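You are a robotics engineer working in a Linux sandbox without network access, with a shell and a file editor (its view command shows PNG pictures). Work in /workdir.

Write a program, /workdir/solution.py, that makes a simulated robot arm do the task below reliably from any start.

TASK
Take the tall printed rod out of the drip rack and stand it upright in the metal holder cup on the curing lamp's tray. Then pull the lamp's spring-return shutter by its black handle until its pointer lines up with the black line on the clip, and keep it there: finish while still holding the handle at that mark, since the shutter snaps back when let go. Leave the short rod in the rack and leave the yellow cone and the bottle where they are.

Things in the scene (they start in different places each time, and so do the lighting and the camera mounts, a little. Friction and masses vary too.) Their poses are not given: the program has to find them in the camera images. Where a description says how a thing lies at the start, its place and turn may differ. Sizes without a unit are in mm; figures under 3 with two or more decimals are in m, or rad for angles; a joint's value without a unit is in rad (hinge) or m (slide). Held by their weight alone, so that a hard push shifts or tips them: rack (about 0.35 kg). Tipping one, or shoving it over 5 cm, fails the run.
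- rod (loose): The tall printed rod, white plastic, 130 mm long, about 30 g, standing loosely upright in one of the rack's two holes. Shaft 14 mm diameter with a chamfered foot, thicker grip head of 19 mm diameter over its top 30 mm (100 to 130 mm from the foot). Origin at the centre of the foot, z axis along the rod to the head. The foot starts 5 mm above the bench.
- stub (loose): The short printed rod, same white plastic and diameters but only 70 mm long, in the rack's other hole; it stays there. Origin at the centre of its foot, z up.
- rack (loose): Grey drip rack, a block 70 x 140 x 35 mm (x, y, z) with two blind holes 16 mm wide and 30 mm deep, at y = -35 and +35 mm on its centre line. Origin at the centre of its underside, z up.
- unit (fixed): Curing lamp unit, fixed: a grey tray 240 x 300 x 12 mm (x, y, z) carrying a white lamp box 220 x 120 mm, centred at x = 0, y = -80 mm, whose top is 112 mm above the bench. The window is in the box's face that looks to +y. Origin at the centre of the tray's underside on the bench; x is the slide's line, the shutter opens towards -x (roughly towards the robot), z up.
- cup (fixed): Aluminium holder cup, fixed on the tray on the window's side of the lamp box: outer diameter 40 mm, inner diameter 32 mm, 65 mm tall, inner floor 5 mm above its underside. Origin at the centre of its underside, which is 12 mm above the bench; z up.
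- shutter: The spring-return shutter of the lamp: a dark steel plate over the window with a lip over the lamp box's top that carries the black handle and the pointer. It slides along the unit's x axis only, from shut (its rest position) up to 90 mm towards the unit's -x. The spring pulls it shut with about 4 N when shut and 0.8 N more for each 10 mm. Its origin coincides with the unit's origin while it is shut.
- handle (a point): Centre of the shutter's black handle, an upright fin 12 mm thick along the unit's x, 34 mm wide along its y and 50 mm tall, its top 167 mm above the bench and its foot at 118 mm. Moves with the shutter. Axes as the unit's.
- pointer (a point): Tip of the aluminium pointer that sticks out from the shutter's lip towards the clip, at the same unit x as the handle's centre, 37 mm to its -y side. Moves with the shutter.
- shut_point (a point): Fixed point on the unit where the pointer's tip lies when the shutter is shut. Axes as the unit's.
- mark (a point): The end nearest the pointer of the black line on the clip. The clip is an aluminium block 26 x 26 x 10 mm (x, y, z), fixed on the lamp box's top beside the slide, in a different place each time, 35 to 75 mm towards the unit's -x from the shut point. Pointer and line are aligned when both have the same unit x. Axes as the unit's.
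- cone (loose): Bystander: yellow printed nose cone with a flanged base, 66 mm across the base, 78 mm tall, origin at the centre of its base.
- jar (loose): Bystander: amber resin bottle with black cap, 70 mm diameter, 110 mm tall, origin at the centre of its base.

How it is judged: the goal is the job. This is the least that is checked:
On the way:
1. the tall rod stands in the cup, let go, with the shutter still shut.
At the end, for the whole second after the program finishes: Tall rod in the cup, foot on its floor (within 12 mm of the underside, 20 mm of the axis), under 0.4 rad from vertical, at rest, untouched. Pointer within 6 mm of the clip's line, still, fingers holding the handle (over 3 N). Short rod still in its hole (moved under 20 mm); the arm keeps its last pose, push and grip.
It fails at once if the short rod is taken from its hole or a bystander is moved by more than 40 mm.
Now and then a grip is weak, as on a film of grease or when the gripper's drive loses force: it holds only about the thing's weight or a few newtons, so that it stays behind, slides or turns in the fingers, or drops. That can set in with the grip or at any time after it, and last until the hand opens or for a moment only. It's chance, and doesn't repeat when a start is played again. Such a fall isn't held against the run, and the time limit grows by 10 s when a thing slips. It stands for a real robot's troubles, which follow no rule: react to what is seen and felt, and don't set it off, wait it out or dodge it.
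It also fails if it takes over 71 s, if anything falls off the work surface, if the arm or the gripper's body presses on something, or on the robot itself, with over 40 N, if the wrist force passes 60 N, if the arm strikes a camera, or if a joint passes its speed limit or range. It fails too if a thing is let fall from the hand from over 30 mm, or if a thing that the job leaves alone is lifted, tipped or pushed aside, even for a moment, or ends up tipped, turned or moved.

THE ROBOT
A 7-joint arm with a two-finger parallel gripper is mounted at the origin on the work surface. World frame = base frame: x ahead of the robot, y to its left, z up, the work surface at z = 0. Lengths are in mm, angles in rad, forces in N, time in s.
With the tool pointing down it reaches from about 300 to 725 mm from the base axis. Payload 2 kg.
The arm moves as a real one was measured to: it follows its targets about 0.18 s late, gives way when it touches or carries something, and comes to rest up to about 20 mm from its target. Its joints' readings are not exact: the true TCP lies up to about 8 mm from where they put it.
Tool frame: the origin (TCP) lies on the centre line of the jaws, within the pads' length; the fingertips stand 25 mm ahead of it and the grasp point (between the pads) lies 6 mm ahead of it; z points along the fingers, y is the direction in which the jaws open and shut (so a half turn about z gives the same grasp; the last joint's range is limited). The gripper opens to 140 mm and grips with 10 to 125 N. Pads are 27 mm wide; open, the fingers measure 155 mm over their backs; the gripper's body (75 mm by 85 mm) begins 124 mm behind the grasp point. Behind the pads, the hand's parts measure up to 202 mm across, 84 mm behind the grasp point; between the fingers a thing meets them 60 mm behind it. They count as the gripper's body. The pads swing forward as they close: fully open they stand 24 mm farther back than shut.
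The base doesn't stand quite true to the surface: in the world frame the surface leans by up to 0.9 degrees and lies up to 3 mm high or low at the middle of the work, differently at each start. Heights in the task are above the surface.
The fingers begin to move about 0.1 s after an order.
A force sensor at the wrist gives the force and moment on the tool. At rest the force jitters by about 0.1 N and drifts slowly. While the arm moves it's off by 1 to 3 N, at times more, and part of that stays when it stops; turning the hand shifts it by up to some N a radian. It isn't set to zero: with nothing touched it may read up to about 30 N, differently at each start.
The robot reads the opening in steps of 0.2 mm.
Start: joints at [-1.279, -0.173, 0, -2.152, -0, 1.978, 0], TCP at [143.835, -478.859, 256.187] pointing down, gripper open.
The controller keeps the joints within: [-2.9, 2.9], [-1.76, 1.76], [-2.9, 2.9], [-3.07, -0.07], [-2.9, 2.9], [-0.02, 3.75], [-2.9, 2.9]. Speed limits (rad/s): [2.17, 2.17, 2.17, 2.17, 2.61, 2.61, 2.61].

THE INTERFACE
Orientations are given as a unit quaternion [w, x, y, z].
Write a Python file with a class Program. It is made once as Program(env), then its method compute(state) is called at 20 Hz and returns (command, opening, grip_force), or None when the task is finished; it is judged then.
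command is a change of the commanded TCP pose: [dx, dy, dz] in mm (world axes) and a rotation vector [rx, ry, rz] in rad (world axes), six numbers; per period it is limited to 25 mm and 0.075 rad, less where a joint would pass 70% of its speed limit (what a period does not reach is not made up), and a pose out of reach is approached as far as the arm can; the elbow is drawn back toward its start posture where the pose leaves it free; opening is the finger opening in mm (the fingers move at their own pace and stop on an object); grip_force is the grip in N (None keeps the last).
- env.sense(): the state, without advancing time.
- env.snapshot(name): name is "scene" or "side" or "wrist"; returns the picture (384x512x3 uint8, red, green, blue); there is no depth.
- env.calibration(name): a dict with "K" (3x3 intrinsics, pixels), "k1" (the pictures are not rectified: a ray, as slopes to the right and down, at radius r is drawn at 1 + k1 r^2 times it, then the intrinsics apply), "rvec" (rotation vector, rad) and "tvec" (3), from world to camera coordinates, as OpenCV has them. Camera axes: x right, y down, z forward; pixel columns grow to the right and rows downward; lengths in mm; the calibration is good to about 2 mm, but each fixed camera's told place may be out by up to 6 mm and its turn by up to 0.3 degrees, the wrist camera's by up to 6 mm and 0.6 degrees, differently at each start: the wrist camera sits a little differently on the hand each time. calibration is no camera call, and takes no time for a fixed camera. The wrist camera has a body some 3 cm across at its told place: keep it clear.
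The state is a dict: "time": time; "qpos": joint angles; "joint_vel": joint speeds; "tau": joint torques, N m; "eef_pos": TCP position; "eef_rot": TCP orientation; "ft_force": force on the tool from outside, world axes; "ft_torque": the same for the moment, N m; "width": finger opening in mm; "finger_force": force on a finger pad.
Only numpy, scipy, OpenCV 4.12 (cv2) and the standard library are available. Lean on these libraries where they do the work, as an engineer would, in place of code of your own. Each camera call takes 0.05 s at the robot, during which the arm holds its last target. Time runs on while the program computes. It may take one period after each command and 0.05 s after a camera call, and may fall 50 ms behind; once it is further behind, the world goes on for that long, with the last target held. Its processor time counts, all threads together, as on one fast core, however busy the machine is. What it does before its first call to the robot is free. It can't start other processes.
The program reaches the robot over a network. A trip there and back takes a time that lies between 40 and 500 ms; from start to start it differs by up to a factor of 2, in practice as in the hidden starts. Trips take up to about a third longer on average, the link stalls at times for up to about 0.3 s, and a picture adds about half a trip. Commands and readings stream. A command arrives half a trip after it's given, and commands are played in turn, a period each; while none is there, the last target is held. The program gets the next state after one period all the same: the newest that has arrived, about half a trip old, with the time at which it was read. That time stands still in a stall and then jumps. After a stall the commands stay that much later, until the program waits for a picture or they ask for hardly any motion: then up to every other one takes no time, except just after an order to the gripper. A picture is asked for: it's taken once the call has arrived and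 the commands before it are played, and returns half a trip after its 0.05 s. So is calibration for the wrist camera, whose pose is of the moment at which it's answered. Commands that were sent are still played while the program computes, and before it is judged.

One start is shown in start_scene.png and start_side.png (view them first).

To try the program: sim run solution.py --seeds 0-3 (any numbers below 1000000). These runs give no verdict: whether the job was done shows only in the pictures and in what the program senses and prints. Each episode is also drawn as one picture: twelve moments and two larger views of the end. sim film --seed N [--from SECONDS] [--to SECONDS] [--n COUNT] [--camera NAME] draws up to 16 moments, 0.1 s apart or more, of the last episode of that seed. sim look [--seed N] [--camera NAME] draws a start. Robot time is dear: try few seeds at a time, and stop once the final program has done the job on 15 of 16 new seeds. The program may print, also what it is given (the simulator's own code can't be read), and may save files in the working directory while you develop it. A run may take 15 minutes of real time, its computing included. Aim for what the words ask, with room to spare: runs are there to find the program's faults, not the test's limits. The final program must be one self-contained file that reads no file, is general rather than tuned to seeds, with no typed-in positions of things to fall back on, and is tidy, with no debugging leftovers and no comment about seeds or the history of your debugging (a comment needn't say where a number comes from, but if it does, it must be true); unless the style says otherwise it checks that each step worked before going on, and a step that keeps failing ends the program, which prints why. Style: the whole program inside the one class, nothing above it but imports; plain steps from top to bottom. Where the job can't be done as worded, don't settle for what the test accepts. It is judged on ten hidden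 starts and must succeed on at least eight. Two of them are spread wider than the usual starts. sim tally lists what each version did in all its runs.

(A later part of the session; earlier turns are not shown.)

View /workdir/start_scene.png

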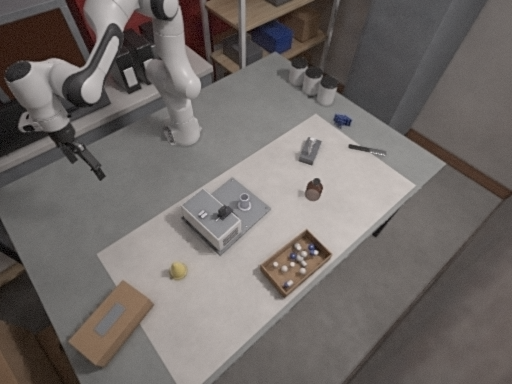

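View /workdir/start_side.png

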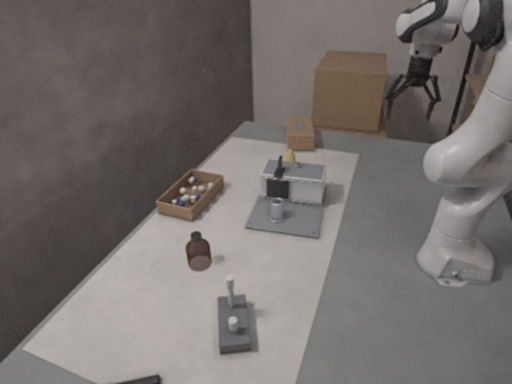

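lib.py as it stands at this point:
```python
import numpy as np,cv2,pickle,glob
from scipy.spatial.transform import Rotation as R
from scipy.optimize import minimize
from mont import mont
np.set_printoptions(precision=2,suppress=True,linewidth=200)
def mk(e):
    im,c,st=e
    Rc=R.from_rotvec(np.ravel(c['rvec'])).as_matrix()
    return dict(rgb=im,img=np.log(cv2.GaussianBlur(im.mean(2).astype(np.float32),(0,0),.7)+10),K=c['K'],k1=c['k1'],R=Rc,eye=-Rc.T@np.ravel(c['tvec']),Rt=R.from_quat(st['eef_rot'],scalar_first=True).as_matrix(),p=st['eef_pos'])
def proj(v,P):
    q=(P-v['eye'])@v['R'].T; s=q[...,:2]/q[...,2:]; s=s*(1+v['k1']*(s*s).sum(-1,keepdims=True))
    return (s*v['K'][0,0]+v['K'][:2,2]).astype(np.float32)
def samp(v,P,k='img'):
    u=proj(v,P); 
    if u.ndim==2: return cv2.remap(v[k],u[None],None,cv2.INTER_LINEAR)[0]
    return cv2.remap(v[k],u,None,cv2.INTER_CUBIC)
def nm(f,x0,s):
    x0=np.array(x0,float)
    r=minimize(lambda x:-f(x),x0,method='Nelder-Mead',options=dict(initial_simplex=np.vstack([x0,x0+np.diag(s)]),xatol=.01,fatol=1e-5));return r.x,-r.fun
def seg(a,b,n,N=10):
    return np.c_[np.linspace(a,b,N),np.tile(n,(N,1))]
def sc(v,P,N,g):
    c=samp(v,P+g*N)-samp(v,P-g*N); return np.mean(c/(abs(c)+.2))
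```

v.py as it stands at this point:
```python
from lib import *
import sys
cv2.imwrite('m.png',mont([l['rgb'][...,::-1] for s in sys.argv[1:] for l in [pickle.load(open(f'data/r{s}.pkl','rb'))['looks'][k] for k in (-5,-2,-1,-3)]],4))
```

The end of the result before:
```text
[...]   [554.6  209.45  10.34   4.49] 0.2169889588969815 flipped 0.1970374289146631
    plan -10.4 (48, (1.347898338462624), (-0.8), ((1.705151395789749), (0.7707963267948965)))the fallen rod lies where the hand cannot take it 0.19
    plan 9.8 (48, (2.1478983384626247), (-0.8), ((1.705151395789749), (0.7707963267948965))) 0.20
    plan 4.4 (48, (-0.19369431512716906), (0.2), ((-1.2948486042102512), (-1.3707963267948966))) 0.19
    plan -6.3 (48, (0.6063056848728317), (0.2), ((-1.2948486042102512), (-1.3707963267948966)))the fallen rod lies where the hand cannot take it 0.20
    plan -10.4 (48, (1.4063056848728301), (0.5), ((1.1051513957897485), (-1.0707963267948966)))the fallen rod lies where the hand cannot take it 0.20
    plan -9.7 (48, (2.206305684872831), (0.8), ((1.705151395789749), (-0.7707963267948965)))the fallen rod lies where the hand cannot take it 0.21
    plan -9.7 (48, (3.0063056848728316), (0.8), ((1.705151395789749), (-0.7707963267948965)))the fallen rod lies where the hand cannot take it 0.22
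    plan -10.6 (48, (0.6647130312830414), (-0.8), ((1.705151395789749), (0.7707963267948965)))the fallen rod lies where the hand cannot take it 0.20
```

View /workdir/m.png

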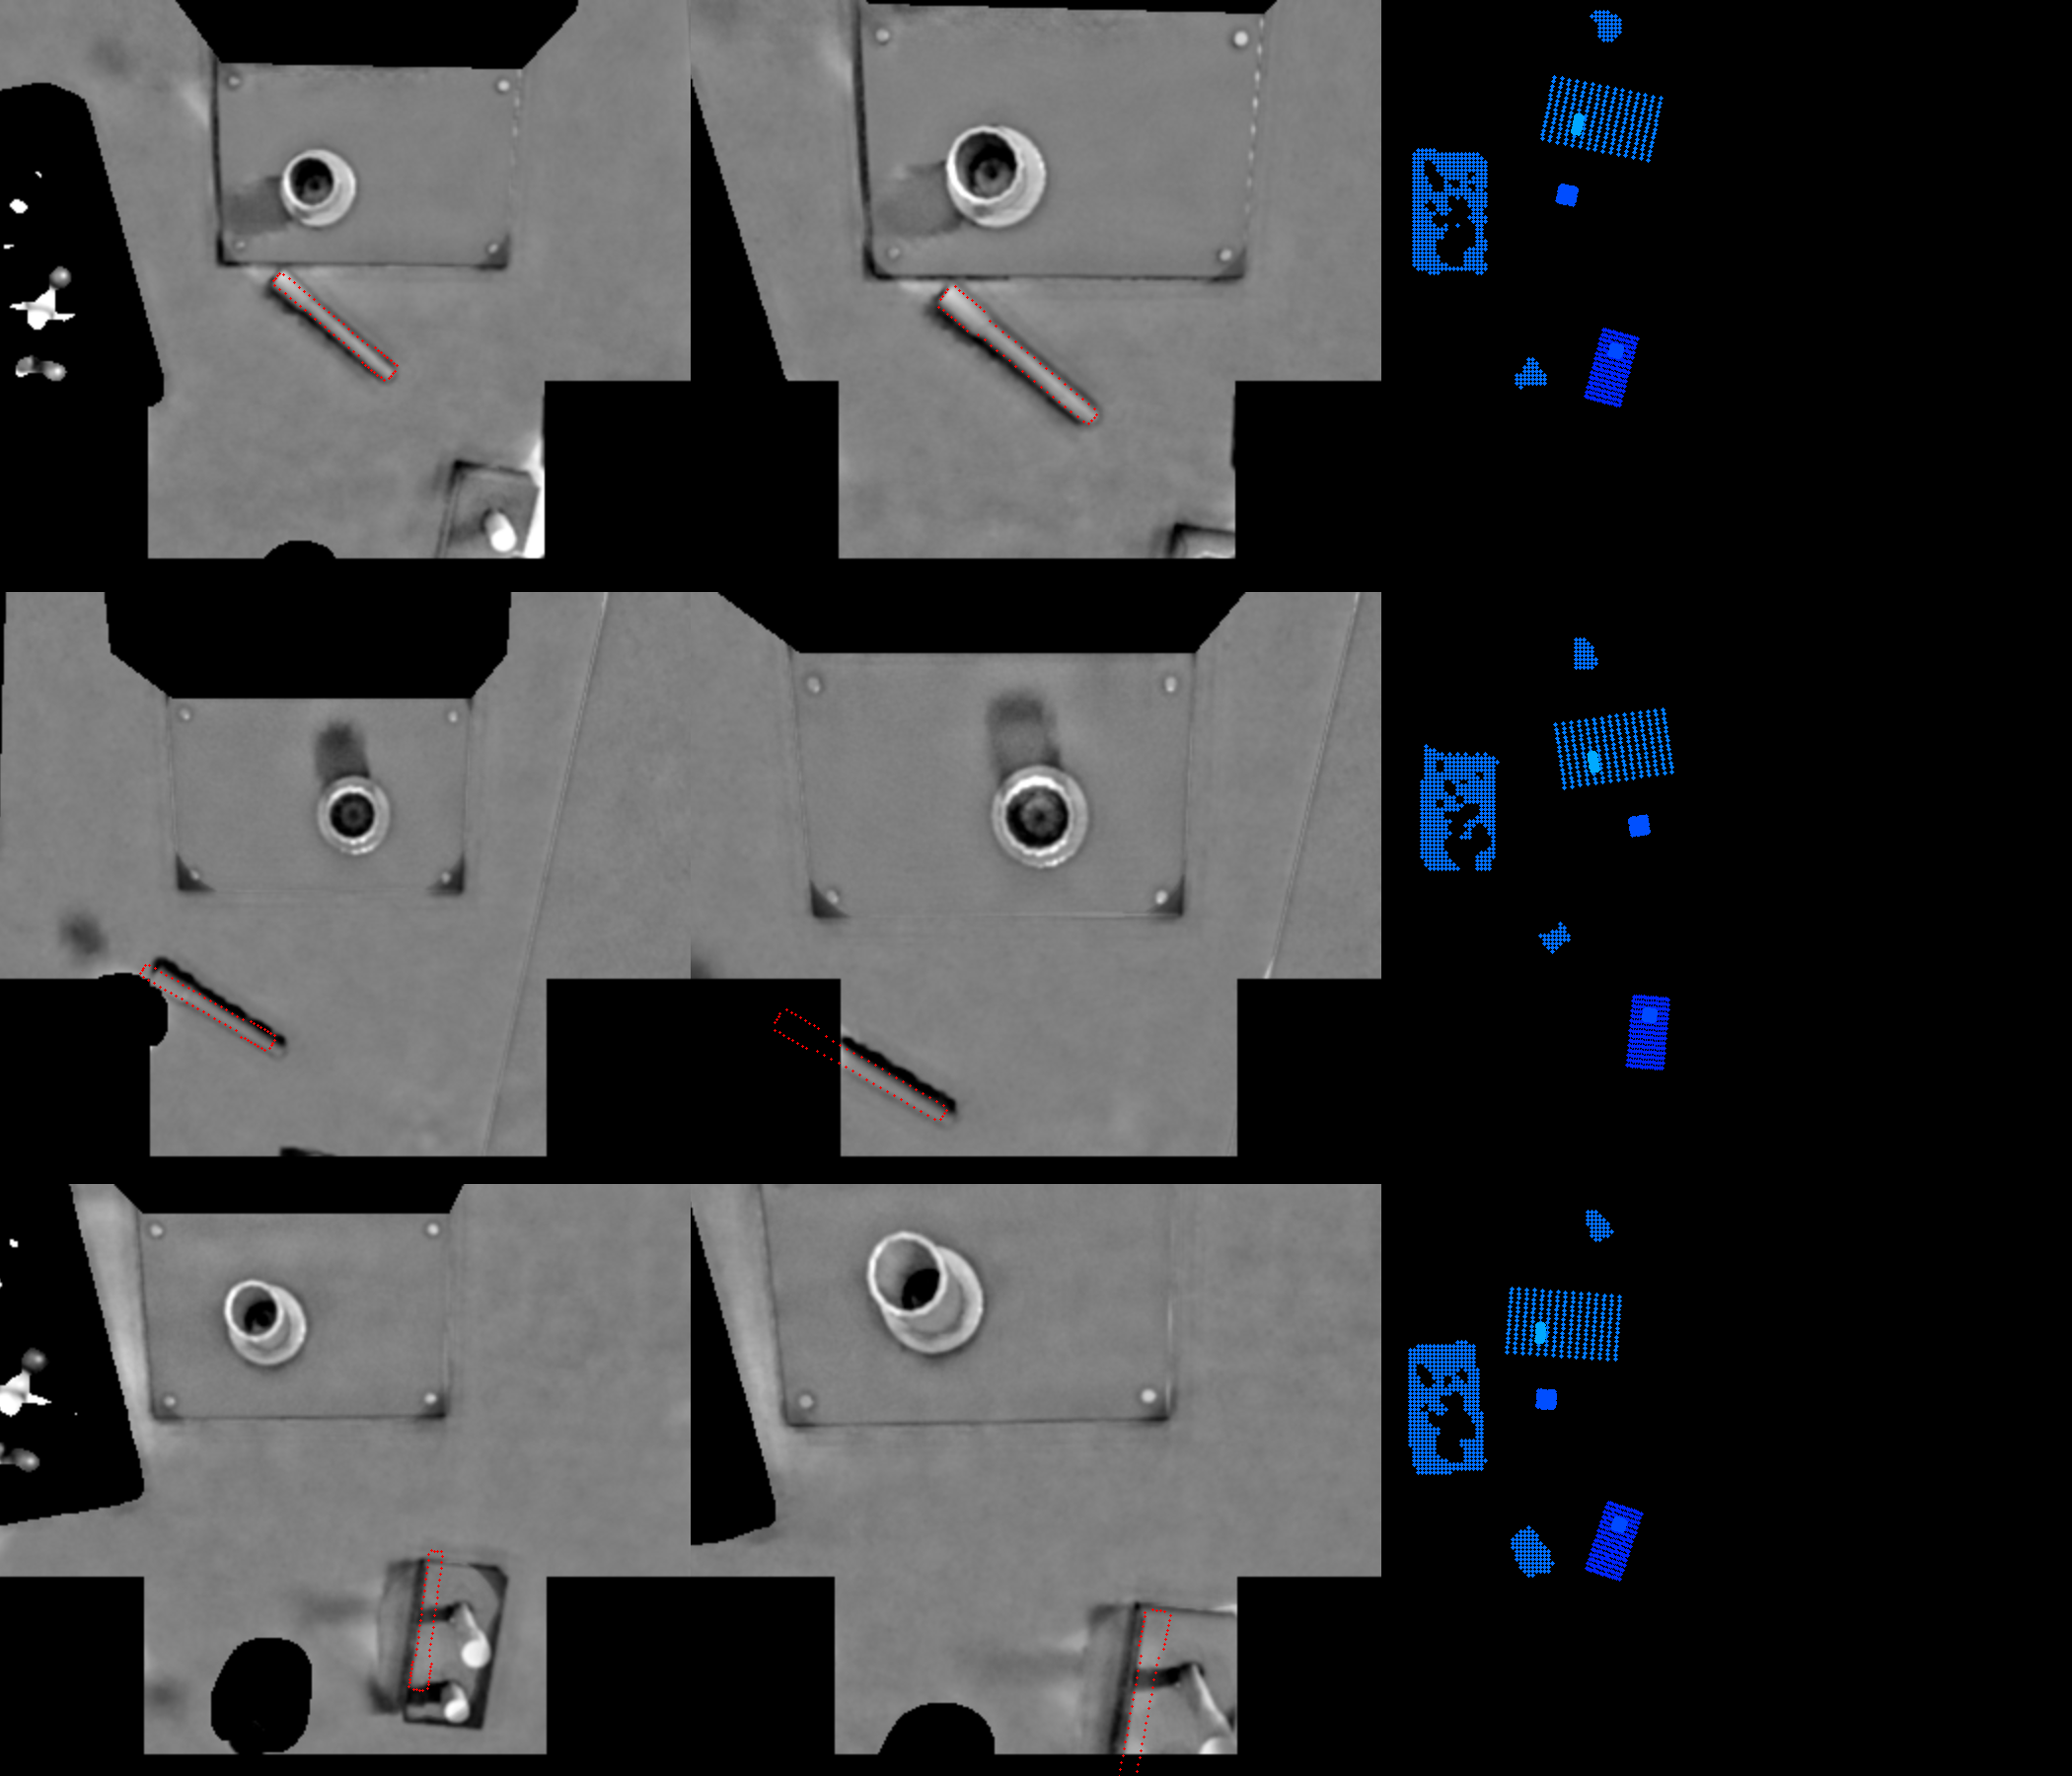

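```bash
cd /workdir; cp solution.py with_ik.py; cat > v.py <<'E'
from lib import *
from with_ik import Program
p=Program(None); L=pickle.load(open('data/r4d.pkl','rb')); st=L['looks'][-1]['st']
g=np.r_[st['eef_pos'],1.37,0]
rel=np.arange(-2.4,2.5,.4); print(' '*9,*['%9.1f'%a for a in rel])
for pitch,z0,z1 in ((.785,220,20),(-.785,250,140)):
  for r in range(350,760,50):
    row=[]
    for a in rel:
      m=np.r_[r,0,220,a,0]; q,_=p.follow(st['qpos'],g,m)
      A=np.r_[r,0,z0,a,pitch];B=np.r_[r,0,z1,a,pitch]; q,m1=p.follow(q,m,A); q,m2=p.follow(q,A,B)
      w=np.hypot(*(A[:3]-p.attitude(a,pitch).apply([0,0,326]))[:2]); row.append('%4d(%3d)'%(max(min(m1,m2),-99),w))
    print('%5.1f'%pitch,r,*row)
E
python3 v.py; cat solution.py | sed -n 1,20p; wc -l solution.py
```

```text
               -2.4      -2.0      -1.6      -1.2      -0.8      -0.4      -0.0       0.4       0.8       1.2       1.6       2.0       2.4
  0.8 350  -23(238)    8(329)   31(413)   32(483)   32(536)   32(569)   32(580)   32(569)   32(536)   32(483)   31(413)    7(329)  -23(238)
  0.8 400   -7(277)   21(369)   44(455)   45(529)   45(584)   43(618)   42(630)   43(618)   45(584)   45(529)   44(455)   21(369)   -8(277)
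  0.8 450    8(320)   35(411)   44(499)   45(575)   44(632)   40(668)   38(680)   40(668)   44(632)   45(575)   43(499)   35(411)    8(320)
  0.8 500   24(364)   40(455)   43(544)   44(621)   42(680)   35(717)   31(730)   35(717)   42(680)   44(621)   43(544)   40(455)   24(364)
  0.8 550   28(410)   39(500)   42(590)   43(668)   38(729)  -99(767)  -99(780)  -99(767)   38(729)   43(668)   42(590)   39(500)   28(410)
  0.8 600   27(457)   39(545)   42(636)   43(716)  -23(778)  -99(817)  -99(830)  -99(817)  -23(778)   43(716)   42(636)   39(545)   27(457)
  0.8 650   26(504)   39(592)   43(683)   29(764)  -99(827)  -99(866)  -99(880)  -99(866)  -99(827)   30(764)   43(683)   39(592)   26(504)
  0.8 700   27(552)   40(639)   45(730)  -99(812)  -99(876)  -99(916)  -99(930)  -99(916)  -99(876)  -99(812)   44(730)   40(639)   27(552)
  0.8 750   17(600)   36(686)   25(778)  -99(860)  -99(925)  -99(966)  -99(980)  -99(966)  -99(925)  -99(860)   26(778)   35(686)   17(600)
 -0.8 350   -3(542)   12(492)   29(424)   12(342)  -19(251)  -50(164)  -99(119)  -50(164)  -18(251)   12(342)   29(424)   12(492)   -2(542)
 -0.8 400    0(590)   16(538)   31(467)   25(382)   -3(290)  -31(208)  -41(169)  -31(208)   -3(290)   25(382)   31(467)   16(538)    0(590)
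 -0.8 450    4(639)   20(584)   35(511)   39(424)   12(333)  -13(254)  -24(219)  -13(254)   12(333)   39(424)   35(511)   20(584)    4(639)
 -0.8 500    8(687)   25(631)   39(556)   42(468)   28(377)    5(301)   -9(269)    5(301)   28(377)   42(468)   39(556)   25(631)    8(687)
 -0.8 550   14(736)   32(679)   42(602)   41(513)   35(423)   19(349)    1(319)   13(349)   35(423)   41(513)   42(602)   31(679)   14(736)
 -0.8 600  -92(785)   39(726)   42(648)   40(559)   33(469)   18(398)    5(369)   18(398)   33(469)   40(559)   42(648)   39(726)  -97(785)
 -0.8 650  -99(834)  -24(774)   43(695)   40(605)   32(516)   12(446)   11(419)   12(446)   32(516)   41(605)   43(695)  -25(774)  -99(834)
 -0.8 700  -99(883)  -99(823)   44(743)   41(652)   31(564)   13(495)   18(469)   14(495)   32(564)   42(652)   45(743)  -99(823)  -99(883)
 -0.8 750  -99(932)  -99(871)  -99(791)   38(700)   21(612)    8(545)    4(519)    8(545)   21(612)   38(700)  -91(791)  -99(871)  -99(932)
from itertools import product
from types import SimpleNamespace

import cv2
import numpy as np
from scipy.optimize import minimize
from scipy.spatial.transform import Rotation


class Program:
    """Stands the tall rod in the lamp's cup, then holds the shutter at the clip's line."""

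    class Failed(Exception):
        """The job cannot go on; the message says why."""

    class Mishap(Exception):
        """A step went wrong and may be tried again."""

    PERIOD = 0.05
    TRIES = 4
709 solution.py
```

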